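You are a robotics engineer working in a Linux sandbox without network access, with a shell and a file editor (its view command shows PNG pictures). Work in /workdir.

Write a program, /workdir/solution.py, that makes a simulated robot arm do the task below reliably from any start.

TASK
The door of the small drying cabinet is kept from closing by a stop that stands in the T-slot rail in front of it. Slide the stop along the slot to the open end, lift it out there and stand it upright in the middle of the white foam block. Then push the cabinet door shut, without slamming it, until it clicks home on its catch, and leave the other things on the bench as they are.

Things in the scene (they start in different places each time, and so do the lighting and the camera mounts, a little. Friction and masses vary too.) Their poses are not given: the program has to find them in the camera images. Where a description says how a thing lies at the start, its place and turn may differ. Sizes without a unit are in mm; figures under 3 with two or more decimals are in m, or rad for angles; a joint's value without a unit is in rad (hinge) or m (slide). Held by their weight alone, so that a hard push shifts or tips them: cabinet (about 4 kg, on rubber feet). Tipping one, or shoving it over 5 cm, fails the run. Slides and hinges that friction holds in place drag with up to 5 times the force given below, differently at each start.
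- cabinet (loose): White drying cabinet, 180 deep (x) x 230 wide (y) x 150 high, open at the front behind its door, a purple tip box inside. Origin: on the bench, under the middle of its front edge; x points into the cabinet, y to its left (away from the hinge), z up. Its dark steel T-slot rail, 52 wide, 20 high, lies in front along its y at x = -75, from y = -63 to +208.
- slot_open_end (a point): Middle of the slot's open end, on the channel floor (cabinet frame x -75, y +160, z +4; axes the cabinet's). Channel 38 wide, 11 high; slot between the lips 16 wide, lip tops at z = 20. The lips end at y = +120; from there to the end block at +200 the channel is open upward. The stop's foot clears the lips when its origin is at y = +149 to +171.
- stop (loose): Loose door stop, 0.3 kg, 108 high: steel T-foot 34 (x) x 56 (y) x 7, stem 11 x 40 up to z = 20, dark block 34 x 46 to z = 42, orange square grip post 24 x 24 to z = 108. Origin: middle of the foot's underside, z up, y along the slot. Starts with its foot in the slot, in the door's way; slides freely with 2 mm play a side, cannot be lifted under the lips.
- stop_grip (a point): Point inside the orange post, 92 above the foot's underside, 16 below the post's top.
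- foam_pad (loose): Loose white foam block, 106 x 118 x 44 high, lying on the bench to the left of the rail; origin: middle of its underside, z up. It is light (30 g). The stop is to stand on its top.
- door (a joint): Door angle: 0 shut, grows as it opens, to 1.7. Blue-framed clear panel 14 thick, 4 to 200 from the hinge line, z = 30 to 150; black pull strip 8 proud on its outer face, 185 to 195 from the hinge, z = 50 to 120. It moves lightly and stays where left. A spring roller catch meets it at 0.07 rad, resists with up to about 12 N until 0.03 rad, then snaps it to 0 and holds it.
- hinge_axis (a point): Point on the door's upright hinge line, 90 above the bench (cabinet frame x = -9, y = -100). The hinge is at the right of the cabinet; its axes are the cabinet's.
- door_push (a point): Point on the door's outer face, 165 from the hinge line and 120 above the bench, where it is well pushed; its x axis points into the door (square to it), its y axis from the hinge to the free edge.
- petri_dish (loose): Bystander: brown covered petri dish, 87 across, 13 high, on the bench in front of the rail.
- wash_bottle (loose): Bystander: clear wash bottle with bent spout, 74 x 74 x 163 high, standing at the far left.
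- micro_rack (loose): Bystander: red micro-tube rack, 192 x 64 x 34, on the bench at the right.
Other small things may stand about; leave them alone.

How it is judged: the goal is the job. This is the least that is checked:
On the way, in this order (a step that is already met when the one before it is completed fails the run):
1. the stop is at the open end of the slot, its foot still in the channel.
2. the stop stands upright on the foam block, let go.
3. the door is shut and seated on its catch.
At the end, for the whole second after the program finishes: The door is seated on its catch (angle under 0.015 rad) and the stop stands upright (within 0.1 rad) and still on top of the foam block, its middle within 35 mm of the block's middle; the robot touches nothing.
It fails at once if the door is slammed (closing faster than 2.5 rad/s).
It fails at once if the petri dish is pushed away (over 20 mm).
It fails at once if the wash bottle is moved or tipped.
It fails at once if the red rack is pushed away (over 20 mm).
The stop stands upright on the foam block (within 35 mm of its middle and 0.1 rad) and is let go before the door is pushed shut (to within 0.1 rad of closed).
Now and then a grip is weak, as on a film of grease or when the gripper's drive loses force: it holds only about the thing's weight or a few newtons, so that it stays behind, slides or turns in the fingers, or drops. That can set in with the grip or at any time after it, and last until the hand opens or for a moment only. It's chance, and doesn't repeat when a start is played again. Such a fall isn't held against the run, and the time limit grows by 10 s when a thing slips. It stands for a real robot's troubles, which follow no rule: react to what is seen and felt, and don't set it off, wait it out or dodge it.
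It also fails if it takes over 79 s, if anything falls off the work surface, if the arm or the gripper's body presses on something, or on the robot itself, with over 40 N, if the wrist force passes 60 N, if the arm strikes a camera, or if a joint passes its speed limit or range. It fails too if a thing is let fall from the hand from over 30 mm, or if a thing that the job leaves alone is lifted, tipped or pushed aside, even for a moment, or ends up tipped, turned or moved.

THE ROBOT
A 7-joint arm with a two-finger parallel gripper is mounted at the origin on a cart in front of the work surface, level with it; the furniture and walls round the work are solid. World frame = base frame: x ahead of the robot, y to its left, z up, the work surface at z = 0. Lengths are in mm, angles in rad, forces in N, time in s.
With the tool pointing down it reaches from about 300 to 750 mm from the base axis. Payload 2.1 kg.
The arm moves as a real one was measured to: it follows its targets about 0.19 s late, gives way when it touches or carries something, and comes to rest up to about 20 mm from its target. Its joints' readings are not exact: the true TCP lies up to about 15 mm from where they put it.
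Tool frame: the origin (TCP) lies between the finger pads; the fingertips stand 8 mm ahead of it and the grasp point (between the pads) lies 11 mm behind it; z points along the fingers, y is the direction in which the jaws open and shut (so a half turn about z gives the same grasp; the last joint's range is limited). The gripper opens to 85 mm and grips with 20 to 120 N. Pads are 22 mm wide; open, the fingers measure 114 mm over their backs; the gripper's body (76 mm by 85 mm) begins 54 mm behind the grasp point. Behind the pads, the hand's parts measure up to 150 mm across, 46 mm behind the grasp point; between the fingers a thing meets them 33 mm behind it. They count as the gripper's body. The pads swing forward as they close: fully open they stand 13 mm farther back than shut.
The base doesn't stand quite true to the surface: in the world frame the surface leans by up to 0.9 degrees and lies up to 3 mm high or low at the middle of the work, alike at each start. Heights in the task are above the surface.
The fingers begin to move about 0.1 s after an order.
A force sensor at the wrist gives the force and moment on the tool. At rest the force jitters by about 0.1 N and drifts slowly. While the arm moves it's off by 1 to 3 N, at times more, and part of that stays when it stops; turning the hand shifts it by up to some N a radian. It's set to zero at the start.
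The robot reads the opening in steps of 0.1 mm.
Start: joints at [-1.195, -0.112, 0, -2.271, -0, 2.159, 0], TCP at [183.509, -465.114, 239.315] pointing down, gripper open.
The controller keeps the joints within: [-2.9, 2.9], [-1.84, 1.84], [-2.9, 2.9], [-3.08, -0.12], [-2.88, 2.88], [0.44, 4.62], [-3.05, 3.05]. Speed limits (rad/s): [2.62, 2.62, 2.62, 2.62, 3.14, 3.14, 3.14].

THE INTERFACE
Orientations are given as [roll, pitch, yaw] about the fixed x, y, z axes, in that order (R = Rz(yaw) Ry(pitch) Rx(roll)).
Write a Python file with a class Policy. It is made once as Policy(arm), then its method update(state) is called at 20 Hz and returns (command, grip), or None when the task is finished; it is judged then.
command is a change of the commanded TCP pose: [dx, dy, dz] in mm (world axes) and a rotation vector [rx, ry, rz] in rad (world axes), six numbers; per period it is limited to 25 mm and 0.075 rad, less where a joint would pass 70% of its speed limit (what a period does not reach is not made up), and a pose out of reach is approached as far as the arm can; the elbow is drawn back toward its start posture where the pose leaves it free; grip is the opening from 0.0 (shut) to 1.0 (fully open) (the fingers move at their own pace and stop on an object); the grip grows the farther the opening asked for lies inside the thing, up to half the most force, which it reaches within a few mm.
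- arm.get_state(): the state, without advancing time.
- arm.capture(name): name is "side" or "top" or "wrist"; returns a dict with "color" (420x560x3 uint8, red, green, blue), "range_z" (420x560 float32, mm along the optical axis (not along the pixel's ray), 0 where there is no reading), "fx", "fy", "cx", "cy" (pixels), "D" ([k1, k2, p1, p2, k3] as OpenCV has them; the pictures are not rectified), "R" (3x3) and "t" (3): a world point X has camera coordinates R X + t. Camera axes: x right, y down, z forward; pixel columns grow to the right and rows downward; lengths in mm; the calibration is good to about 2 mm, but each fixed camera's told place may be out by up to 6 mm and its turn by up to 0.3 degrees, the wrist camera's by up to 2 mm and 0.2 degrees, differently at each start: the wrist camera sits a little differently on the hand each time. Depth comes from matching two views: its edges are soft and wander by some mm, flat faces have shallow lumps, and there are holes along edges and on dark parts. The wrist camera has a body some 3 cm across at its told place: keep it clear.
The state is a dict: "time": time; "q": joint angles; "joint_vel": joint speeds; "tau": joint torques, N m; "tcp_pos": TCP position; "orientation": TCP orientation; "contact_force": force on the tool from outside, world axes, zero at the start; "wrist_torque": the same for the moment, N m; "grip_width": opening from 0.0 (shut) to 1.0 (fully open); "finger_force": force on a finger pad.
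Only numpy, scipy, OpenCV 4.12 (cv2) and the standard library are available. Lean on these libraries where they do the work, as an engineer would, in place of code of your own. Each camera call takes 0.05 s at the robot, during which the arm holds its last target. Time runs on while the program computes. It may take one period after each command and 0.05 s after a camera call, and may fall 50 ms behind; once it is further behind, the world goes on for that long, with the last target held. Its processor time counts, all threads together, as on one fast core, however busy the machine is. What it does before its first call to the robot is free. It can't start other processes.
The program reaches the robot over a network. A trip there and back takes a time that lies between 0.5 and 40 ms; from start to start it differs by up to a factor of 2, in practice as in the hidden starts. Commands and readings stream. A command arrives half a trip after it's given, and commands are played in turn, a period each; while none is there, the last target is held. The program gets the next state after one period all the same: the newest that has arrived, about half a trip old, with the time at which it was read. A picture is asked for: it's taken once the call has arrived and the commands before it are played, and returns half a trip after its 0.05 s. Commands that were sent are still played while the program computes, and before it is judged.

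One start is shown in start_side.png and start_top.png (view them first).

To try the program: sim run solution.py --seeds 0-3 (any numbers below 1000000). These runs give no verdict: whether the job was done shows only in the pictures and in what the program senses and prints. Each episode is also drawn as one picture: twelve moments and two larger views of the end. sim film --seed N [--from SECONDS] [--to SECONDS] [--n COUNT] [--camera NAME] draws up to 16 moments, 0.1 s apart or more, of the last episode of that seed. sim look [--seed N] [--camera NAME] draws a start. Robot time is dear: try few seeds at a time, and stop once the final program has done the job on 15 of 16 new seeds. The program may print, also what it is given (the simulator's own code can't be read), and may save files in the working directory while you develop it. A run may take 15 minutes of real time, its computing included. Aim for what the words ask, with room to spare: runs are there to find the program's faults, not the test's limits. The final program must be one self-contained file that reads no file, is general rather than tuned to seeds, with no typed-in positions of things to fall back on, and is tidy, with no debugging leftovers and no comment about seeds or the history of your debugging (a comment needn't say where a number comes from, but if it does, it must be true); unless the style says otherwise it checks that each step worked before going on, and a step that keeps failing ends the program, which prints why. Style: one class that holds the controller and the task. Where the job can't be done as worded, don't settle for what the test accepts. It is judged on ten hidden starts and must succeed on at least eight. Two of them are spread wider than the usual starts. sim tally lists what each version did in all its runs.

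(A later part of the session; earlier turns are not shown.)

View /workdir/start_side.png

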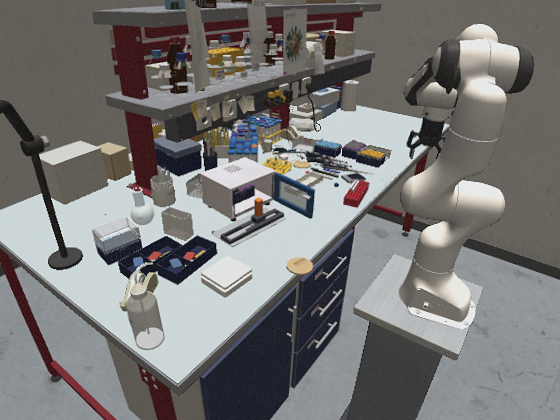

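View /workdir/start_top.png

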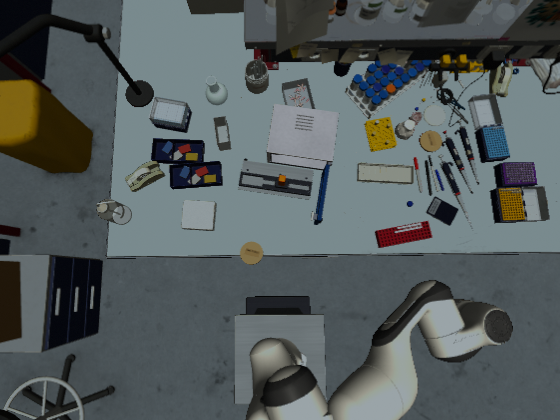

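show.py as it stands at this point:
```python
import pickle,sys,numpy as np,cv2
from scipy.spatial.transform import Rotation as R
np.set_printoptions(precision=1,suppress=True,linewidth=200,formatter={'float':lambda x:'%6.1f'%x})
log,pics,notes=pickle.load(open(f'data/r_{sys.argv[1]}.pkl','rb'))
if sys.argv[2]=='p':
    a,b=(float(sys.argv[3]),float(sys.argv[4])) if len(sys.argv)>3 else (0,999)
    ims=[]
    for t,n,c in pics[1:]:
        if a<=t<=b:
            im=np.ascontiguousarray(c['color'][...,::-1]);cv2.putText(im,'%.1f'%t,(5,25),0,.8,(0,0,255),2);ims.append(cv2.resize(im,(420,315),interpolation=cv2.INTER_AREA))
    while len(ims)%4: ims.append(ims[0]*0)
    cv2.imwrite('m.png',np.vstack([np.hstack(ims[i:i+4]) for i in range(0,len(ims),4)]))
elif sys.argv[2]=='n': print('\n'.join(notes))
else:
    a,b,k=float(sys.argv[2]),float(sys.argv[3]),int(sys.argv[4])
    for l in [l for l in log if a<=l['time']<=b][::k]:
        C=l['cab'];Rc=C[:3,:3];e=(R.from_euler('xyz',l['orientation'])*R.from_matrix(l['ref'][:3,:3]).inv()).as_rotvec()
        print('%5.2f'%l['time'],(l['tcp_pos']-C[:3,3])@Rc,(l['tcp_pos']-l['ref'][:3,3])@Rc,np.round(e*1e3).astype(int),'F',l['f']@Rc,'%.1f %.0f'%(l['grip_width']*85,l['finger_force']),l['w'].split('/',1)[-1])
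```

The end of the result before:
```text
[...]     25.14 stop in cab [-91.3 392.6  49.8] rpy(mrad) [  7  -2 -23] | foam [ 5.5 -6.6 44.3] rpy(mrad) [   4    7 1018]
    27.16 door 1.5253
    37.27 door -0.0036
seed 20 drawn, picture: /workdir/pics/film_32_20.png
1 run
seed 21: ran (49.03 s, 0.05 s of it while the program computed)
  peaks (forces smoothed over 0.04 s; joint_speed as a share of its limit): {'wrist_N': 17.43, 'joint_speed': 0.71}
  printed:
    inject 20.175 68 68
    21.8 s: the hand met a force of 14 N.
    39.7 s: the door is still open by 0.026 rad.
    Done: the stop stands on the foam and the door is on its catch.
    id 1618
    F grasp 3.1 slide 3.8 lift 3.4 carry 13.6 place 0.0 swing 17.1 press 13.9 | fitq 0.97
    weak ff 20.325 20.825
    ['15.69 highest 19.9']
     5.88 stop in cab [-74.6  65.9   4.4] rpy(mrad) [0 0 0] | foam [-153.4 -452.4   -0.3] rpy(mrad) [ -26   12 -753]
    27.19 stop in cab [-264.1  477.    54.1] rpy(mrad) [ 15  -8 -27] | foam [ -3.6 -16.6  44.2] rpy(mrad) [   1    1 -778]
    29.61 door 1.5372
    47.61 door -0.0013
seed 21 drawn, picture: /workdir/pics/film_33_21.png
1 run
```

```bash
cd /workdir; python3 show.py 1618 n | tail -12| cut -c1-150; python3 show.py 1618 35.5 38.6 1 | cut -c1-150; python3 show.py 1618 43 46 2 | cut -c1-150;  python3 show.py 825894 14.5 19.5 2 | cut -c1-150; python3 show.py 825894 45 47.5 1 | cut -c1-150;python3 show.py 825894 53 56.5 2 | cut -c1-150; python3 show.py 1618 p 19 50
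```

View /workdir/m.png

```text
18.29 held [ -3.5  -0.  -75.9] rpy(mrad) [ 0 13  0] shift 0.1 cab [-210.3  381.7   39.2] w 23.2 ff 59
19.31 held [ -3.4  -0.  -75.9] rpy(mrad) [ 0 12  0] shift 0.1 cab [-203.8  385.7   67.3] w 23.2 ff 59
26.38 foam block [478.8 401.4   1.1] rpy(mrad) [-32 -23 613]
27.19 stop in cab [-264.1  477.    54.1] rpy(mrad) [ 15  -8 -27] | foam [ -3.6 -16.6  44.2] rpy(mrad) [   1    1 -778]
29.61 rail [ 675.  -132.6    7.9] rpy(mrad) [ -32  -23 -147] 52ms
29.61 door 1.5372
39.73 rail [ 674.1 -135.1    6.5] rpy(mrad) [ -35  -24 -149] 56ms
39.73 door 0.0262
40.54 rail [ 674.5 -135.3    6.5] rpy(mrad) [ -35  -24 -149] 52ms
40.54 door 0.0270
47.61 rail [ 675.7 -133.9    6.3] rpy(mrad) [ -32  -25 -148] 40ms
47.61 door -0.0013
35.52 [-142.8   18.7  134.1] [ -22.6  -14.1    5.1] [ -1   2 123] F [   0.1   -0.2    0.6] -0.0 0 swing_door/swing_door
35.58 [-140.9   21.4  133.9] [ -24.0  -14.1    4.9] [ -3   2 123] F [   0.2    0.2    1.0] -0.0 0 swing_door/swing_door
35.62 [-139.0   24.0  133.6] [ -25.3  -13.9    4.6] [ -4   3 124] F [  -0.2    0.0    0.6] -0.0 0 swing_door/swing_door
35.67 [-136.7   26.8  133.4] [ -26.4  -13.7    4.4] [ -5   4 124] F [  -0.3   -0.3    0.5] -0.0 0 swing_door/swing_door
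35.73 [-134.2   29.6  133.2] [ -27.3  -13.2    4.2] [ -6   6 125] F [  -0.4    0.1    0.5] -0.0 0 swing_door/swing_door
35.77 [-131.3   32.6  133.0] [ -27.8  -12.5    4.0] [ -7   6 126] F [  -0.2    0.3    0.5] -0.0 0 swing_door/swing_door
35.83 [-128.1   35.7  132.9] [ -28.1  -11.7    3.9] [ -7   7 127] F [  -0.1   -0.1    0.5] -0.0 0 swing_door/swing_door
35.88 [-124.6   38.8  132.8] [ -28.2  -10.7    3.8] [ -7   8 128] F [  -0.2   -0.4    0.3] -0.0 0 swing_door/swing_door
35.92 [-121.0   41.7  132.6] [ -28.2   -9.9    3.6] [ -7   9 129] F [  -0.4   -0.6    0.4] 0.0 0 swing_door/swing_door
35.98 [-117.2   44.4  132.3] [ -28.1   -9.1    3.3] [ -7   9 130] F [  -0.8   -0.5    0.4] 0.0 0 swing_door/swing_door
36.02 [-113.5   46.9  131.9] [ -28.1   -8.5    2.9] [ -6  11 130] F [  -0.7   -0.1   -0.1] 0.0 0 swing_door/swing_door
36.08 [-109.6   49.2  131.5] [ -28.0   -7.9    2.5] [ -6  12 131] F [  -0.7   -0.3   -0.4] 0.0 0 swing_door/swing_door
36.12 [-105.6   51.4  131.1] [ -27.8   -7.5    2.1] [ -6  12 131] F [  -0.7   -0.6   -0.0] 0.0 0 swing_door/swing_door
36.17 [-101.6   53.3  130.7] [ -27.6   -7.2    1.7] [ -5  13 131] F [  -0.3    0.0    0.6] 0.0 0 swing_door/swing_door
36.23 [ -97.6   55.0  130.3] [ -27.4   -7.0    1.3] [ -5  14 131] F [  -0.3    0.6    0.8] 0.0 0 swing_door/swing_door
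36.27 [ -93.4   56.7  129.9] [ -27.2   -6.7    0.9] [ -5  14 131] F [  -0.6    0.6    0.8] 0.0 0 swing_door/swing_door
36.33 [ -89.3   58.2  129.5] [ -27.0   -6.6    0.5] [ -5  15 131] F [  -0.8    1.1    0.4] 0.0 0 swing_door/swing_door
36.38 [ -84.9   59.6  129.3] [ -26.6   -6.4    0.3] [ -4  15 131] F [  -0.9    1.3    0.1] 0.0 0 swing_door/swing_door
36.42 [ -80.6   61.0  129.0] [ -26.3   -6.1   -0.0] [ -4  14 130] F [  -1.1    1.0    0.6] 0.0 0 swing_door/swing_door
36.48 [ -76.2   62.3  128.8] [ -25.8   -5.8   -0.2] [ -4  13 130] F [  -1.1    1.0    0.6] 0.0 0 swing_door/swing_door
36.52 [ -71.7   63.7  128.7] [ -25.4   -5.4   -0.3] [ -4  12 130] F [  -0.5    0.8    0.7] 0.0 0 swing_door/swing_door
36.58 [ -67.1   65.0  128.6] [ -24.9   -5.0   -0.4] [ -5  10 130] F [  -0.5    0.9    0.7] 0.0 0 swing_door/swing_door
36.62 [ -62.5   66.2  128.5] [ -24.3   -4.5   -0.5] [ -5   8 130] F [  -0.8    1.1    0.5] 0.0 0 swing_door/swing_door
36.67 [ -57.8   67.4  128.4] [ -23.8   -4.0   -0.6] [ -5   5 130] F [  -0.9    1.2    0.5] 0.0 0 swing_door/swing_door
36.73 [ -53.0   68.5  128.4] [ -23.2   -3.4   -0.6] [ -5   2 130] F [  -0.7    1.0    0.5] 0.0 0 swing_door/swing_door
36.77 [ -48.3   69.6  128.3] [ -22.5   -2.7   -0.7] [ -5  -1 130] F [  -0.4    0.7   -0.0] 0.0 0 swing_door/swing_door
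36.83 [ -43.7   70.7  128.2] [ -22.0   -2.0   -0.8] [ -4  -4 130] F [  -0.4    0.7   -0.1] 0.0 0 swing_door/swing_door
36.88 [ -39.2   71.4  128.1] [ -21.7   -1.5   -0.9] [ -4  -6 130] F [  -1.2    1.0    1.3] 0.0 2 swing_door/swing_door
36.92 [ -37.9   71.9  127.9] [ -24.6   -1.2   -1.1] [ -3   2 130] F [  -8.4   -0.1    7.5] 0.0 9 swing_door/swing_door
36.98 [ -38.2   71.9  128.5] [ -24.9   -1.2   -0.5] [  0  12 106] F [ -11.2    0.1    6.6] 0.0 4 swing_door/swing_door/wait
37.02 [ -37.9   72.2  128.4] [ -24.5   -0.9   -0.6] [ 2 19 82] F [ -10.5    0.9    4.2] -0.0 7 swing_door/swing_door/wait
37.08 [ -37.7   72.5  128.5] [ -24.4   -0.7   -0.5] [ 4 26 58] F [ -14.4    0.4    7.8] -0.0 8 swing_door/swing_door/wait
37.12 [ -37.7   72.6  128.7] [ -24.4   -0.5   -0.3] [ 5 33 38] F [ -14.9    0.1    7.1] -0.0 8 swing_door/swing_door/wait
37.17 [ -37.6   72.7  128.7] [ -24.3   -0.4   -0.3] [ 5 38 25] F [ -15.0   -0.2    7.3] -0.0 8 swing_door/swing_door/wait
37.23 [ -37.6   72.8  128.8] [ -24.3   -0.3   -0.2] [ 5 40 17] F [ -15.4   -0.1    7.1] -0.0 8 swing_door/swing_door/wait
37.27 [ -37.6   72.9  128.8] [ -23.6   -0.1   -0.2] [ 5 40  7] F [ -15.4    0.1    6.1] -0.0 8 swing_door/swing_door/move/watch
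37.33 [ -37.6   72.9  128.8] [ -21.6    0.3   -0.2] [ 5 39 -8] F [ -15.5    0.2    5.9] -0.0 8 swing_door/swing_door/move/watch
37.38 [ -37.6   72.9  128.8] [ -18.5    0.8   -0.2] [  5  38 -29] F [ -15.5    0.4    5.9] -0.0 8 swing_door/swing_door/move/watch
37.42 [ -37.6   72.9  128.9] [ -14.5    1.5   -0.1] [  4  37 -54] F [ -15.6    0.6    5.8] -0.0 8 swing_door/swing_door/move/watch
37.48 [ -37.6   72.9  128.9] [  -9.9    2.2   -0.1] [  3  36 -80] F [ -15.8    0.9    5.8] -0.0 8 swing_door/swing_door/move/watch
37.52 [ -37.6   72.8  128.9] [  -4.8    3.1   -0.1] [   2   35 -108] F [ -16.0    1.1    5.9] -0.0 8 swing_door/swing_door/move/watch
37.58 [ -36.7   73.0  129.2] [   1.4    4.1    0.2] [   1   30 -135] F [ -12.2    1.0    1.9] -0.0 4 swing_door/swing_door/move/watch
37.62 [ -35.1   73.0  128.9] [   8.2    5.1   -0.1] [  -2   23 -153] F [  -7.9    0.8   -1.2] -0.0 4 swing_door/swing_door/move/watch
37.67 [ -33.5   73.0  128.8] [  14.9    5.9   -0.2] [  -5   12 -163] F [  -7.1    1.1    0.1] -0.0 4 swing_door/swing_door/move/watch
37.73 [ -32.4   72.8  128.4] [  20.6    6.5   -0.6] [  -8    2 -165] F [  -6.4    1.5    1.3] 0.0 3 swing_door/swing_door/move/watch
37.77 [ -31.4   72.7  128.2] [  25.5    7.1   -0.8] [  -9   -9 -161] F [  -5.7    1.7    2.3] 0.0 3 swing_door/swing_door/move/watch
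37.83 [ -31.2   72.3  128.1] [  28.8    7.3   -0.9] [  -8  -18 -150] F [  -4.3    2.0    2.2] 0.0 2 swing_door/swing_door/move/watch
37.88 [ -31.6   71.9  128.1] [  30.5    7.2   -0.9] [  -6  -26 -133] F [  -1.9    1.7    1.1] -0.0 0 swing_door/swing_door/move/watch
37.92 [ -32.1   70.4  128.2] [  30.6    5.8   -0.8] [  -4  -34 -111] F [   0.5    1.1    0.1] -0.0 0 swing_door/swing_door/move/watch
37.98 [ -33.4   68.1  128.2] [  29.4    3.5   -2.1] [ -3 -38 -87] F [   0.6    0.5    0.0] 0.0 0 withdraw/move/watch
38.02 [ -35.4   65.4  128.2] [  27.3    0.9   -5.7] [ -2 -40 -66] F [   0.2    0.2    0.0] 0.0 0 withdraw/move/watch
38.08 [ -37.8   62.9  128.4] [  24.8   -1.4  -11.2] [ -2 -40 -50] F [   0.5    0.2    0.0] 0.0 0 withdraw/move/watch
38.12 [ -40.1   60.8  128.9] [  22.3   -3.2  -17.9] [ -2 -39 -39] F [   0.5   -0.0   -0.4] 0.0 0 withdraw/move/watch
38.17 [ -42.0   59.5  130.1] [  20.2   -4.2  -25.3] [ -2 -39 -30] F [   0.3   -0.1   -0.8] 0.0 0 withdraw/move/watch
38.23 [ -43.1   59.2  132.4] [  18.8   -4.3  -32.4] [ -3 -41 -24] F [   0.4    0.0   -0.9] 0.0 0 withdraw/move/watch
38.27 [ -44.0   59.5  135.7] [  17.7   -3.7  -39.1] [ -4 -43 -19] F [   0.6   -0.1   -1.0] 0.0 0 withdraw/move/watch
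38.33 [ -45.2   60.3  140.2] [  16.3   -2.5  -44.7] [ -4 -43 -15] F [   0.9    0.1   -0.9] 0.0 0 withdraw/move/watch
38.38 [ -46.3   61.4  146.3] [  14.9   -1.0  -48.6] [ -4 -41 -11] F [   1.1    0.7   -0.9] 0.0 0 withdraw/move/watch
38.42 [ -47.6   62.4  153.8] [  13.4    0.3  -50.6] [ -3 -38  -8] F [   0.9    0.8   -0.8] 0.0 0 withdraw/move/watch
38.48 [ -49.1   63.0  162.6] [  11.8    1.2  -50.3] [ -3 -36  -6] F [   0.7    0.5   -1.2] 0.0 0 withdraw/move/watch
38.52 [ -50.8   63.3  172.4] [   9.9    1.7  -47.7] [ -2 -33  -5] F [   0.7    0.7   -1.3] 0.0 0 withdraw/move/watch
38.58 [ -52.5   63.3  182.9] [   8.0    1.8  -42.9] [ -2 -32  -4] F [   0.6    0.8   -0.5] 0.0 0 withdraw/move/watch
43.01 [ -30.2   81.6  166.0] [   6.5    0.2   -2.0] [ 20  -2 -10] F [   0.3   -0.1    0.2] 0.0 0 press_door_home/settle/watch
43.11 [ -29.4   81.6  166.7] [   7.3    0.3   -1.4] [ 19  -6 -10] F [   0.3   -0.0    0.4] 0.0 0 press_door_home/settle/watch
43.21 [ -28.7   82.2  167.6] [   8.1    0.9   -0.5] [16 -8 -7] F [   0.4   -0.1    0.3] 0.0 0 press_door_home/settle/watch
43.31 [ -28.5   82.7  167.9] [   8.3    1.4   -0.2] [12 -9 -2] F [   0.3   -0.2    0.5] 0.0 0 press_door_home/settle/watch
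43.41 [ -29.3   83.0  167.1] [   7.5    1.7   -0.9] [ 8 -7  2] F [   0.6   -0.1    0.4] 0.0 0 press_door_home/settle/watch
43.51 [ -30.7   83.0  165.7] [   6.1    1.7   -2.3] [ 4 -4  7] F [   0.5    0.0    0.2] 0.0 0 press_door_home/settle/watch
43.61 [ -32.3   82.7  164.3] [   4.5    1.4   -3.7] [ 1 -1 10] F [   0.6   -0.0    0.3] 0.0 0 press_door_home/settle/watch
43.71 [ -33.9   82.2  163.7] [   2.9    0.9   -4.4] [-2  1 12] F [   0.4   -0.0    0.2] 0.0 0 press_door_home/settle/watch
43.81 [ -35.2   81.8  164.1] [   1.5    0.4   -3.9] [-3  2 12] F [   0.3    0.0    0.1] 0.0 0 press_door_home/settle/watch
43.91 [ -36.1   81.4  165.5] [  -0.6    0.0   -1.2] [-4  1 10] F [   0.0   -0.1    0.0] 0.0 0 press_door_home
44.01 [ -36.8   81.2  167.0] [  -2.5   -0.2    1.6] [-4  1  7] F [   0.2    0.0    0.4] 0.0 0 press_door_home
44.11 [ -37.0   81.0  168.0] [  -3.8   -0.4    4.1] [-4 -1  4] F [   0.1   -0.0    0.2] 0.0 0 press_door_home
44.21 [ -36.8   80.8  168.1] [  -4.8   -0.6    5.5] [-5 -2  1] F [   0.1   -0.1    0.2] 0.0 0 press_door_home
44.31 [ -36.5   80.5  168.2] [  -5.7   -1.0    6.9] [-6 -3 -1] F [   0.1   -0.1    0.0] 0.0 0 press_door_home
44.41 [ -36.1   80.1  168.4] [  -6.5   -1.4    8.5] [-7 -4 -3] F [   0.0   -0.1   -0.0] 0.0 0 press_door_home
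44.51 [ -35.7   79.7  168.5] [  -7.3   -1.8    9.9] [-8 -5 -5] F [   0.2   -0.1    0.2] 0.0 0 press_door_home
44.61 [ -35.6   79.5  167.4] [  -8.4   -2.0   10.1] [-8 -4 -7] F [   0.3   -0.1    0.4] 0.0 0 press_door_home
44.71 [ -36.0   79.5  164.6] [  -9.9   -2.1    8.8] [-7 -1 -9] F [   0.3    0.1    0.3] 0.0 0 press_door_home
44.81 [ -36.2   79.7  161.1] [ -11.3   -2.0    6.6] [ -5   3 -11] F [  -0.5   -0.1    0.2] 0.0 0 press_door_home
44.91 [ -35.0   80.2  157.8] [ -11.3   -1.5    4.6] [ -2   6 -11] F [  -0.5   -0.3    0.1] 0.0 0 press_door_home
45.01 [ -32.5   80.7  155.1] [ -10.0   -1.0    3.3] [  0   7 -11] F [  -0.3   -0.3    0.2] 0.0 0 press_door_home
45.11 [ -29.3   80.9  154.3] [  -8.0   -0.8    3.8] [ 2  5 -9] F [  -3.5   -1.2    3.8] -0.0 1 press_door_home
45.21 [ -26.3   81.0  153.9] [  -6.1   -0.7    4.8] [ 3  3 -8] F [  -4.7   -1.7    3.7] -0.0 6 press_door_home
45.31 [ -26.3   80.9  153.8] [  -4.4   -0.8    2.8] [ 4  3 -6] F [ -11.8   -1.8    7.1] -0.0 6 press_door_home/move/watch
45.41 [ -26.4   80.9  153.9] [  -0.5   -0.7   -1.9] [ 4  3 -3] F [  -8.5   -1.5    5.4] -0.0 4 press_door_home/move/watch
45.51 [ -26.5   80.9  154.1] [   4.4   -0.6   -7.3] [ 5  2 -1] F [  -6.5   -1.0    2.7] -0.0 3 press_door_home/move/watch
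45.61 [ -26.7   81.0  154.4] [   8.4   -0.4  -11.6] [5 2 0] F [  -3.2   -0.7    0.1] -0.0 1 press_door_home/move/watch
45.71 [ -26.5   81.6  155.4] [  10.3    0.3  -12.7] [5 1 3] F [   0.1   -0.4   -0.2] 0.0 0 press_door_home/move/watch
45.81 [ -25.9   82.3  157.4] [  10.7    1.2  -16.2] [ 4 -2  6] F [   0.6   -0.1    0.3] 0.0 0 withdraw/move/watch
45.91 [ -25.5   82.6  160.5] [  10.8    2.0  -26.9] [ 1 -6  9] F [   0.5   -0.1   -0.4] 0.0 0 withdraw/move/watch
14.53 [ -70.5  160.1   96.2] [   2.0    0.6   -9.5] [-1  0 -2] F [   0.2   -0.2   -2.3] 23.2 59 lift/move/watch
14.62 [ -70.6  159.9  100.3] [   1.9    0.5   -5.6] [-1  0 -2] F [  -0.3    0.4   -2.1] 23.2 59 lift/settle/watch
14.72 [ -70.6  159.9  104.2] [   1.9    0.5   -1.8] [-1 -1 -2] F [  -0.1   -0.3   -2.6] 23.2 59 lift/settle/watch
14.82 [ -70.3  160.1  107.2] [   2.2    0.6    1.2] [-1 -3 -3] F [  -0.0   -0.1   -0.2] 24.3 0 lift/settle/watch
14.93 [ -69.8  160.0  109.7] [   2.7    0.5    3.7] [-1 -5 -3] F [   0.3   -0.7   -0.2] 24.3 0 lift/settle/watch
15.03 [ -69.7  160.0  110.8] [   2.8    0.6    4.8] [ 0 -6 -4] F [   0.1   -0.1    0.2] 24.3 0 lift/settle/watch
15.12 [ -70.3  160.0  110.4] [   2.2    0.6    4.5] [ 0 -5 -4] F [   0.1   -0.0    0.4] 24.3 0 lift/settle/watch
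15.22 [ -71.5  159.8  109.4] [   2.6   -1.5    3.3] [-1 -2 -4] F [   0.5    0.0    0.1] 24.3 0 carry/move/watch
15.32 [ -72.5  159.9  108.7] [   6.1   -6.5    2.5] [-1  1 -4] F [   0.7   -0.0    2.8] 22.4 48 carry/move/watch
15.43 [ -73.3  160.4  108.9] [  12.0  -13.5    2.3] [-2  2 -3] F [   0.5   -0.6    0.7] 22.1 62 carry/move/watch
15.53 [ -75.0  162.2  109.0] [  18.4  -21.0    2.0] [-3  4  1] F [   1.1   -0.9    2.4] 22.1 61 carry/move/watch
15.62 [ -78.4  166.6  109.4] [  24.1  -26.9    2.0] [-5  6  3] F [   3.9   -1.9    1.1] 22.1 61 carry/move/watch
15.72 [ -80.8  173.2  110.0] [  30.8  -30.7    2.2] [-5  1  2] F [   4.8   -3.1    2.0] 22.1 62 carry/move/watch
15.82 [ -88.5  179.0  111.4] [  31.8  -34.7    3.2] [-7  5  1] F [   4.2   -7.2    2.5] 22.3 62 carry/move/watch
15.93 [ -94.0  181.7  112.0] [  -3.8    3.6   -0.2] [-2 -3 -2] F [   7.3  -10.3    2.5] 22.3 63 ease_off
16.02 [ -99.4  185.5  112.7] [ -10.4    9.4   -0.1] [-5 -7 -4] F [   7.1  -11.5    2.5] 22.3 66 ease_off
16.12 [-104.0  188.5  112.8] [ -16.4   14.4   -0.1] [-6 -7 -4] F [   7.5  -10.4    0.9] 22.3 68 ease_off
16.23 [-103.8  187.7  112.9] [ -17.7   15.4   -0.3] [-6 -9 -5] F [   7.6   -8.5    1.6] 22.3 67 ease_off
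16.32 [-103.0  186.9  113.0] [ -18.7   16.2   -0.5] [ -6 -11  -6] F [   6.6   -6.0    1.2] 22.3 66 ease_off
16.43 [-102.6  186.2  113.1] [ -20.2   17.1   -0.6] [ -7 -11  -8] F [   6.1   -4.5    0.2] 22.3 65 ease_off
16.52 [-101.9  185.6  113.4] [ -21.5   17.4    0.1] [ -4 -11  -9] F [   6.0   -2.7   -1.6] 22.3 64 ease_off
16.62 [ -99.9  184.4  113.5] [ -20.5   16.8    0.5] [  2 -11  -8] F [   4.1   -1.9   -1.1] 22.3 64 wait
16.73 [ -97.4  182.9  112.9] [ -18.1   15.2   -0.1] [ 9 -9 -8] F [   1.8   -0.7    0.4] 22.3 63 wait
16.82 [ -95.3  181.4  112.9] [ -16.0   13.7   -0.1] [15 -2 -8] F [   0.5    0.4    0.3] 22.3 63 wait
16.93 [ -93.5  179.5  112.8] [ -14.0   11.8    2.7] [17  5 -6] F [  -1.2    0.7    0.5] 22.3 63 set_down
17.02 [ -90.8  177.0  112.7] [ -11.3    9.2    5.3] [15 10 -4] F [  -1.8    1.0    0.9] 22.3 63 set_down
17.12 [ -88.2  174.6  112.4] [  -8.6    6.8    7.9] [14 13 -2] F [  -2.7    1.3    3.0] 22.3 62 set_down
17.23 [ -86.8  173.6  112.2] [   0.6   -0.4   -0.1] [0 1 1] F [  -3.9    1.7    4.9] 22.3 62 wait
17.32 [ -86.0  173.2  111.9] [   1.4   -0.8   -0.4] [-1  3  0] F [  -3.4    0.9    3.6] 24.6 3 wait
17.43 [ -84.6  170.0  108.6] [   2.8   -4.0   -3.7] [-4  6 -1] F [  -0.6    0.1   -0.1] 39.1 0 wait
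17.52 [ -83.5  166.9  104.9] [   4.0   -7.0   -7.4] [-6 10 -3] F [  -0.6    0.1   -0.2] 54.0 0 wait
17.62 [ -83.0  166.1  102.9] [   4.4   -7.8  -10.1] [-7 13 -3] F [  -0.8    0.2   -0.6] 56.0 0 move/watch
17.73 [ -82.6  166.3  103.0] [   4.8   -7.6  -14.5] [-7 12 -3] F [  -0.8    0.1   -0.3] 56.0 0 move/watch
17.82 [ -81.7  166.9  103.9] [   5.7   -7.0  -21.4] [-6 10 -3] F [  -1.0    0.1   -0.3] 56.0 0 move/watch
17.93 [ -80.4  168.6  106.0] [   7.1   -5.2  -28.8] [-5  6 -1] F [  -0.6    0.0   -0.9] 56.0 0 move/watch
18.02 [ -78.8  171.4  111.3] [   8.7   -2.4  -33.4] [-3 -3  3] F [  -0.4   -0.5   -1.2] 56.0 0 move/watch
18.12 [ -77.6  174.2  120.2] [  10.0    0.5  -33.3] [ -1 -12   6] F [  -0.2    0.4   -0.4] 56.0 0 move/watch
18.23 [ -78.1  175.9  131.9] [   9.5    2.2  -28.0] [  0 -16   9] F [  -0.4    0.2    0.3] 56.0 0 move/watch
18.32 [ -79.4  176.3  144.4] [   8.2    2.6  -17.9] [  0 -18  11] F [  -0.9   -0.4   -0.4] 56.0 0 move/watch
18.43 [ -81.1  175.8  155.7] [   6.3    2.2  -11.8] [  0 -17  11] F [  -0.9   -0.2   -0.4] 56.0 0 move/watch
18.52 [ -82.7  174.9  163.4] [   4.3    1.6  -16.9] [ -1 -15  11] F [  -0.4    0.2    0.1] 58.4 0 move/watch
18.62 [ -84.5  174.0  168.0] [   2.0    1.1  -29.0] [ -2 -11  10] F [  -0.6   -0.2   -0.3] 72.2 0 move/watch
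18.73 [ -86.4  172.9  173.4] [  -0.4    0.4  -40.3] [-4 -5 10] F [  -0.6   -0.4   -1.3] 84.5 0 move/watch
18.82 [ -87.0  172.1  183.9] [  -1.4   -0.1  -42.6] [-5  0  9] F [  -1.1   -0.3   -1.1] 85.0 0 move/watch
18.93 [ -86.4  171.6  199.4] [  -1.0   -0.6  -32.3] [-6  1  7] F [  -0.8   -0.2   -1.6] 85.0 0 move/watch
19.02 [ -85.7  171.2  216.2] [   4.1   -6.2  -15.7] [-6 -2  6] F [  -0.6    0.6    0.0] 85.0 0 hover/travel/turn_and_move/move/watch
19.12 [ -85.5  171.0  229.4] [  16.1  -20.3   -3.2] [-6 -8  4] F [  -0.0   -0.3    0.5] 85.0 0 hover/travel/turn_and_move/move/watch
19.23 [ -87.3  173.0  235.4] [  31.3  -38.5    1.9] [ -6 -13   6] F [  -0.0   -0.7    0.2] 85.0 0 hover/travel/turn_and_move/move/watch
19.32 [ -92.2  181.8  236.4] [  46.5  -53.7    1.8] [ -6 -13   7] F [   0.6   -1.3   -0.4] 85.0 0 hover/travel/turn_and_move/move/watch
19.43 [-102.7  199.7  234.9] [  57.3  -60.9   -0.9] [ -6 -12   8] F [   0.3   -1.5    0.1] 85.0 0 hover/travel/turn_and_move/move/watch
45.01 [-104.6   50.4  130.9] [ -26.8   -8.5    1.9] [ -9  12 131] F [  -1.2   -0.3    0.6] 0.0 0 swing_door/swing_door
45.06 [-100.5   52.4  130.5] [ -26.5   -8.1    1.5] [ -8  12 131] F [  -1.0   -0.7    0.6] 0.0 0 swing_door/swing_door
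45.11 [ -96.3   54.2  130.1] [ -26.3   -7.8    1.1] [ -8  13 131] F [  -1.0   -0.9    0.4] 0.0 0 swing_door/swing_door
45.16 [ -92.1   55.9  129.8] [ -25.9   -7.5    0.8] [ -8  12 130] F [  -1.3   -0.6    0.4] 0.0 0 swing_door/swing_door
45.21 [ -87.7   57.5  129.5] [ -25.5   -7.2    0.5] [ -7  12 130] F [  -1.2   -0.4    0.9] 0.0 0 swing_door/swing_door
45.26 [ -83.3   59.2  129.3] [ -25.1   -6.8    0.3] [ -7  11 130] F [  -1.1   -0.4    1.0] 0.0 0 swing_door/swing_door
45.31 [ -78.8   60.7  129.1] [ -24.6   -6.4    0.1] [ -7   9 130] F [  -1.4   -0.3    0.8] 0.0 0 swing_door/swing_door
45.36 [ -74.3   62.3  128.9] [ -24.1   -5.9   -0.1] [ -6   7 130] F [  -1.4   -0.3    1.0] 0.0 0 swing_door/swing_door
45.41 [ -69.7   63.7  128.8] [ -23.5   -5.4   -0.2] [ -6   4 130] F [  -1.5   -0.4    0.9] 0.0 0 swing_door/swing_door
45.46 [ -65.1   65.2  128.6] [ -23.0   -4.8   -0.4] [ -5   1 130] F [  -1.8   -0.2    0.9] 0.0 0 swing_door/swing_door
45.51 [ -60.3   66.6  128.6] [ -22.3   -4.1   -0.4] [ -5  -2 130] F [  -1.6    0.2    1.0] 0.0 0 swing_door/swing_door
45.56 [ -55.7   67.9  128.6] [ -21.8   -3.5   -0.4] [ -4  -5 130] F [  -1.4    0.3    0.8] 0.0 0 swing_door/swing_door
45.61 [ -51.3   68.9  128.4] [ -21.5   -3.0   -0.6] [ -4  -7 130] F [  -1.5   -0.2    0.7] 0.0 0 swing_door/swing_door
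45.66 [ -47.1   69.8  128.2] [ -21.4   -2.6   -0.8] [ -3  -7 130] F [  -1.6   -0.3    0.8] 0.0 0 swing_door/swing_door
45.71 [ -42.8   70.5  128.3] [ -21.3   -2.2   -0.7] [ -3  -7 130] F [  -1.7   -0.0    0.9] 0.0 0 swing_door/swing_door
45.76 [ -41.2   71.0  128.0] [ -23.8   -2.0   -1.0] [ -2   1 130] F [  -9.2   -1.5    7.8] -0.0 9 swing_door/swing_door
45.81 [ -41.5   71.0  128.6] [ -24.1   -2.0   -0.4] [  0  11 105] F [ -13.0   -1.6    7.8] 0.0 4 swing_door/swing_door/wait
45.86 [ -41.2   71.3  128.4] [ -23.9   -1.7   -0.6] [ 1 18 81] F [ -11.8   -1.1    4.4] -0.0 7 swing_door/swing_door/wait
45.91 [ -40.9   71.5  128.6] [ -23.6   -1.5   -0.4] [ 3 25 57] F [ -15.5   -2.0    8.0] -0.0 8 swing_door/swing_door/wait
45.96 [ -41.0   71.7  128.8] [ -23.6   -1.2   -0.2] [ 3 33 36] F [ -16.1   -2.1    7.4] -0.0 7 swing_door/swing_door/wait
46.01 [ -40.9   71.8  128.8] [ -23.5   -1.2   -0.2] [ 3 37 22] F [ -15.9   -2.1    7.1] -0.0 8 swing_door/swing_door/wait
46.06 [ -40.9   71.9  128.9] [ -23.5   -1.1   -0.1] [ 3 39 13] F [ -16.1   -1.7    7.1] -0.0 8 swing_door/swing_door/wait
46.11 [ -40.9   71.9  128.9] [ -22.8   -0.9   -0.1] [ 3 39  3] F [ -15.9   -1.5    6.5] -0.0 7 swing_door/swing_door/move/watch
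46.16 [ -40.9   71.9  128.9] [ -20.6   -0.5   -0.1] [  3  38 -13] F [ -15.9   -1.4    6.2] -0.0 7 swing_door/swing_door/move/watch
46.21 [ -40.9   72.0  128.9] [ -17.4    0.2   -0.1] [  2  37 -34] F [ -16.1   -1.2    6.2] -0.0 8 swing_door/swing_door/move/watch
46.26 [ -40.9   72.0  129.0] [ -13.3    0.9   -0.0] [  2  36 -60] F [ -16.2   -0.9    6.0] -0.0 8 swing_door/swing_door/move/watch
46.31 [ -40.9   71.9  129.0] [  -8.5    1.7   -0.0] [  0  35 -87] F [ -16.4   -0.4    5.9] -0.0 8 swing_door/swing_door/move/watch
46.36 [ -40.8   71.9  129.0] [  -3.4    2.6   -0.0] [  -1   34 -115] F [ -16.8    0.0    6.0] -0.0 8 swing_door/swing_door/move/watch
46.41 [ -40.8   71.9  128.9] [   1.9    3.6   -0.1] [  -2   32 -142] F [ -17.2   -0.1    6.6] -0.0 8 swing_door/swing_door/move/watch
46.46 [ -40.8   71.9  128.8] [   7.0    4.5   -0.2] [  -4   28 -160] F [ -17.2   -0.6    7.4] -0.0 8 swing_door/swing_door/move/watch
46.51 [ -41.0   71.7  128.8] [  11.5    5.2   -0.2] [  -7   22 -168] F [ -15.7   -0.8    6.4] -0.0 7 swing_door/swing_door/move/watch
46.56 [ -41.3   71.4  128.7] [  15.4    5.7   -0.3] [  -9   14 -167] F [ -13.0   -0.3    4.8] -0.0 5 swing_door/swing_door/move/watch
46.61 [ -41.6   71.1  128.6] [  18.3    6.0   -0.4] [ -10    4 -158] F [  -9.6    0.4    3.5] -0.0 3 swing_door/swing_door/move/watch
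46.66 [ -41.9   70.8  128.5] [  20.1    6.0   -0.5] [  -9   -6 -141] F [  -6.2    0.7    1.8] 0.0 2 swing_door/swing_door/move/watch
46.71 [ -42.3   70.3  128.5] [  20.5    5.7   -0.5] [  -6  -16 -117] F [  -3.4    0.7    0.6] 0.0 1 swing_door/swing_door/move/watch
46.76 [ -42.9   69.3  128.7] [  19.8    4.7   -1.6] [ -4 -25 -91] F [  -1.5    0.4    0.2] 0.0 0 withdraw/move/watch
46.81 [ -43.6   67.3  129.4] [  19.1    2.9   -4.6] [ -2 -32 -69] F [  -0.7    0.1    0.3] 0.0 0 withdraw/move/watch
46.86 [ -44.7   64.9  130.1] [  17.8    0.7   -9.5] [ -1 -36 -51] F [  -0.3   -0.4    0.4] 0.0 0 withdraw/move/watch
46.91 [ -46.0   62.6  131.1] [  16.3   -1.4  -15.8] [ -1 -38 -38] F [  -0.2   -0.6    0.3] 0.0 0 withdraw/move/watch
46.96 [ -47.3   60.9  132.5] [  14.8   -2.9  -23.0] [ -1 -39 -29] F [  -0.7   -0.6   -0.0] 0.0 0 withdraw/move/watch
47.01 [ -47.8   59.9  134.8] [  14.0   -3.5  -30.2] [ -1 -41 -23] F [  -1.1   -0.6   -0.1] 0.0 0 withdraw/move/watch
47.06 [ -47.9   59.8  138.3] [  13.7   -3.3  -36.7] [ -1 -45 -17] F [  -0.7   -0.6    0.1] 0.0 0 withdraw/move/watch
47.11 [ -48.1   60.3  142.7] [  13.2   -2.6  -42.5] [ -1 -47 -13] F [  -1.1   -0.7   -0.1] 0.0 0 withdraw/move/watch
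47.16 [ -48.8   61.0  148.3] [  12.3   -1.5  -47.0] [ -1 -46  -9] F [  -1.2   -0.8   -0.5] 0.0 0 withdraw/move/watch
47.21 [ -50.0   61.8  155.1] [  10.8   -0.4  -49.7] [  0 -44  -6] F [  -1.0   -0.5   -0.6] 0.0 0 withdraw/move/watch
47.26 [ -51.4   62.4  163.1] [   9.2    0.5  -50.2] [  0 -41  -4] F [  -1.3   -0.3   -0.6] 0.0 0 withdraw/move/watch
47.31 [ -52.9   62.8  172.4] [   7.5    1.1  -48.2] [  0 -39  -2] F [  -1.5    0.1   -0.1] 0.0 0 withdraw/move/watch
47.36 [ -54.1   62.9  182.6] [   6.2    1.4  -43.7] [  0 -37  -1] F [  -1.5    0.1    0.4] 0.0 0 withdraw/move/watch
47.41 [ -55.0   62.7  193.3] [   5.2    1.3  -36.6] [  0 -35   0] F [  -1.2   -0.6    0.5] 0.0 0 withdraw/move/watch
47.46 [ -55.8   62.4  204.0] [   4.3    1.0  -27.2] [  0 -34   0] F [  -1.3   -0.8    0.9] 0.0 0 withdraw/move/watch
53.02 [ -46.1   78.8  168.7] [  -4.6   -1.2    5.4] [-8 -3  6] F [  -0.2    0.2    0.0] 0.0 0 press_door_home
53.12 [ -45.7   78.5  168.8] [  -5.4   -1.6    6.8] [-10  -4   4] F [  -0.3    0.3    0.2] 0.0 0 press_door_home
53.22 [ -45.2   78.1  169.0] [  -6.2   -2.1    8.4] [-11  -5   3] F [  -0.3    0.3    0.3] 0.0 0 press_door_home
53.32 [ -44.8   77.8  169.1] [  -6.9   -2.6    9.8] [-12  -6   1] F [  -0.0    0.2    0.5] 0.0 0 press_door_home
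53.42 [ -44.7   77.5  168.2] [  -8.0   -2.9   10.3] [-13  -6   0] F [   0.1    0.3    0.4] 0.0 0 press_door_home
53.52 [ -45.0   77.3  165.7] [  -9.5   -3.2    9.2] [-13  -3  -2] F [  -0.1    0.1    0.2] 0.0 0 press_door_home
53.62 [ -45.2   77.4  162.3] [ -10.9   -3.2    7.1] [-12   1  -4] F [  -0.3   -0.0    0.5] 0.0 0 press_door_home
53.72 [ -44.2   77.8  159.0] [ -11.0   -2.9    5.2] [-9  5 -5] F [  -0.4   -0.1    0.3] 0.0 0 press_door_home
53.82 [ -41.8   78.5  156.2] [  -9.9   -2.2    3.8] [-6  6 -6] F [  -0.3   -0.2    0.2] 0.0 0 press_door_home
53.92 [ -40.0   78.7  155.4] [  -9.2   -2.2    4.2] [-2  6 -8] F [ -10.8   -2.7    8.4] -0.0 7 press_door_home
54.02 [ -40.0   78.8  155.4] [ -10.4   -2.2    5.6] [ 0  6 -8] F [ -11.7   -2.5    7.0] -0.0 6 press_door_home
54.12 [ -40.1   78.8  155.4] [ -11.7   -2.3    7.0] [ 2  6 -8] F [ -11.4   -2.3    6.9] -0.0 6 press_door_home
54.22 [ -40.2   78.7  155.4] [ -13.0   -2.4    8.3] [ 1  6 -5] F [  -9.7   -1.9    6.3] -0.0 5 press_door_home
54.32 [ -40.2   78.7  155.3] [ -14.2   -2.5    9.6] [ 0  5 -1] F [  -9.6   -2.0    6.4] -0.0 6 press_door_home
54.42 [ -40.2   78.6  155.3] [ -15.3   -2.7   10.9] [-2  5  3] F [ -10.7   -2.2    7.6] -0.0 6 press_door_home
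54.52 [ -40.1   78.6  155.2] [ -16.4   -2.8   12.2] [-3  4  7] F [ -12.4   -2.5    9.0] -0.0 7 press_door_home
54.62 [ -40.0   78.6  155.1] [ -17.5   -2.9   13.4] [-3  4 10] F [ -13.7   -3.0   10.0] -0.0 8 press_door_home
54.72 [ -39.9   78.6  155.1] [ -18.6   -3.0   14.8] [-2  3 11] F [ -14.9   -3.4   11.3] -0.0 9 press_door_home
54.82 [ -39.8   78.6  154.9] [ -19.7   -3.1   16.0] [ 0  3 12] F [ -16.3   -3.6   12.4] -0.0 10 press_door_home
54.92 [ -39.0   78.5  155.1] [ -20.1   -3.3   17.5] [ 0  1 10] F [ -13.2   -2.0   10.0] -0.0 5 press_door_home
55.02 [ -33.5   79.2  154.9] [ -15.8   -2.7   18.7] [-4 -6  4] F [  -7.7   -1.4    8.4] -0.0 5 press_door_home
55.12 [ -27.1   79.9  153.8] [  -9.4   -2.0   17.7] [ -6 -13  -1] F [ -13.0   -3.6   15.6] -0.0 19 press_door_home/move/watch
55.22 [ -27.0   79.6  154.2] [  -5.9   -2.0   14.3] [ -5 -13   0] F [ -22.0   -4.2   17.2] -0.0 13 press_door_home/move/watch
55.32 [ -27.1   79.6  154.2] [  -0.5   -1.6    7.9] [ -4 -13  -1] F [ -20.2   -4.0   16.3] -0.0 12 press_door_home/move/watch
55.42 [ -27.3   79.6  154.3] [   5.7   -1.1    0.6] [ -3 -13  -1] F [ -16.0   -3.5   14.2] -0.0 10 press_door_home/move/watch
55.52 [ -27.6   79.7  154.4] [  11.6   -0.6   -6.3] [ -2 -13  -1] F [ -10.3   -2.4   10.8] -0.0 6 press_door_home/move/watch
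55.62 [ -28.1   79.6  154.8] [  15.7   -0.2  -11.1] [  0 -13  -3] F [  -2.8   -0.9    4.5] -0.0 2 press_door_home/move/watch
55.72 [ -30.1   80.2  154.8] [  15.5    0.4  -13.3] [  7 -10 -10] F [   0.5   -0.4    0.3] 0.0 0 press_door_home/move/watch
55.82 [ -34.5   81.6  154.8] [  10.9    2.0  -18.9] [ 14  -3 -12] F [  -0.1   -0.4   -0.0] 0.0 0 withdraw/move/watch
55.92 [ -38.4   82.5  156.9] [   6.7    3.4  -30.7] [ 15   1 -12] F [  -0.4    0.0   -0.2] 0.0 0 withdraw/move/watch
56.02 [ -40.7   83.5  161.3] [   3.9    5.0  -43.6] [ 16   4 -12] F [   0.0    0.1   -0.4] 0.0 0 withdraw/move/watch
56.12 [ -41.1   83.8  170.7] [   3.1    5.9  -50.4] [ 20  10 -12] F [  -0.5    0.9   -0.5] 0.0 0 withdraw/move/watch
56.22 [ -39.5   82.5  186.1] [   4.4    5.0  -45.4] [ 24  14 -12] F [  -0.3    0.9   -0.4] 0.0 0 withdraw/move/watch
56.32 [ -37.0   80.5  205.1] [   6.5    3.8  -27.9] [ 22   5 -11] F [  -0.3    0.1    0.4] 0.0 0 inspect_door/hover/travel/turn_and_move/move/watch
56.42 [ -36.3   78.2  222.3] [   4.7    7.7  -10.4] [  4 -53  -3] F [   0.3    0.0    0.9] 0.0 0 inspect_door/hover/travel/turn_and_move/move/watch
```

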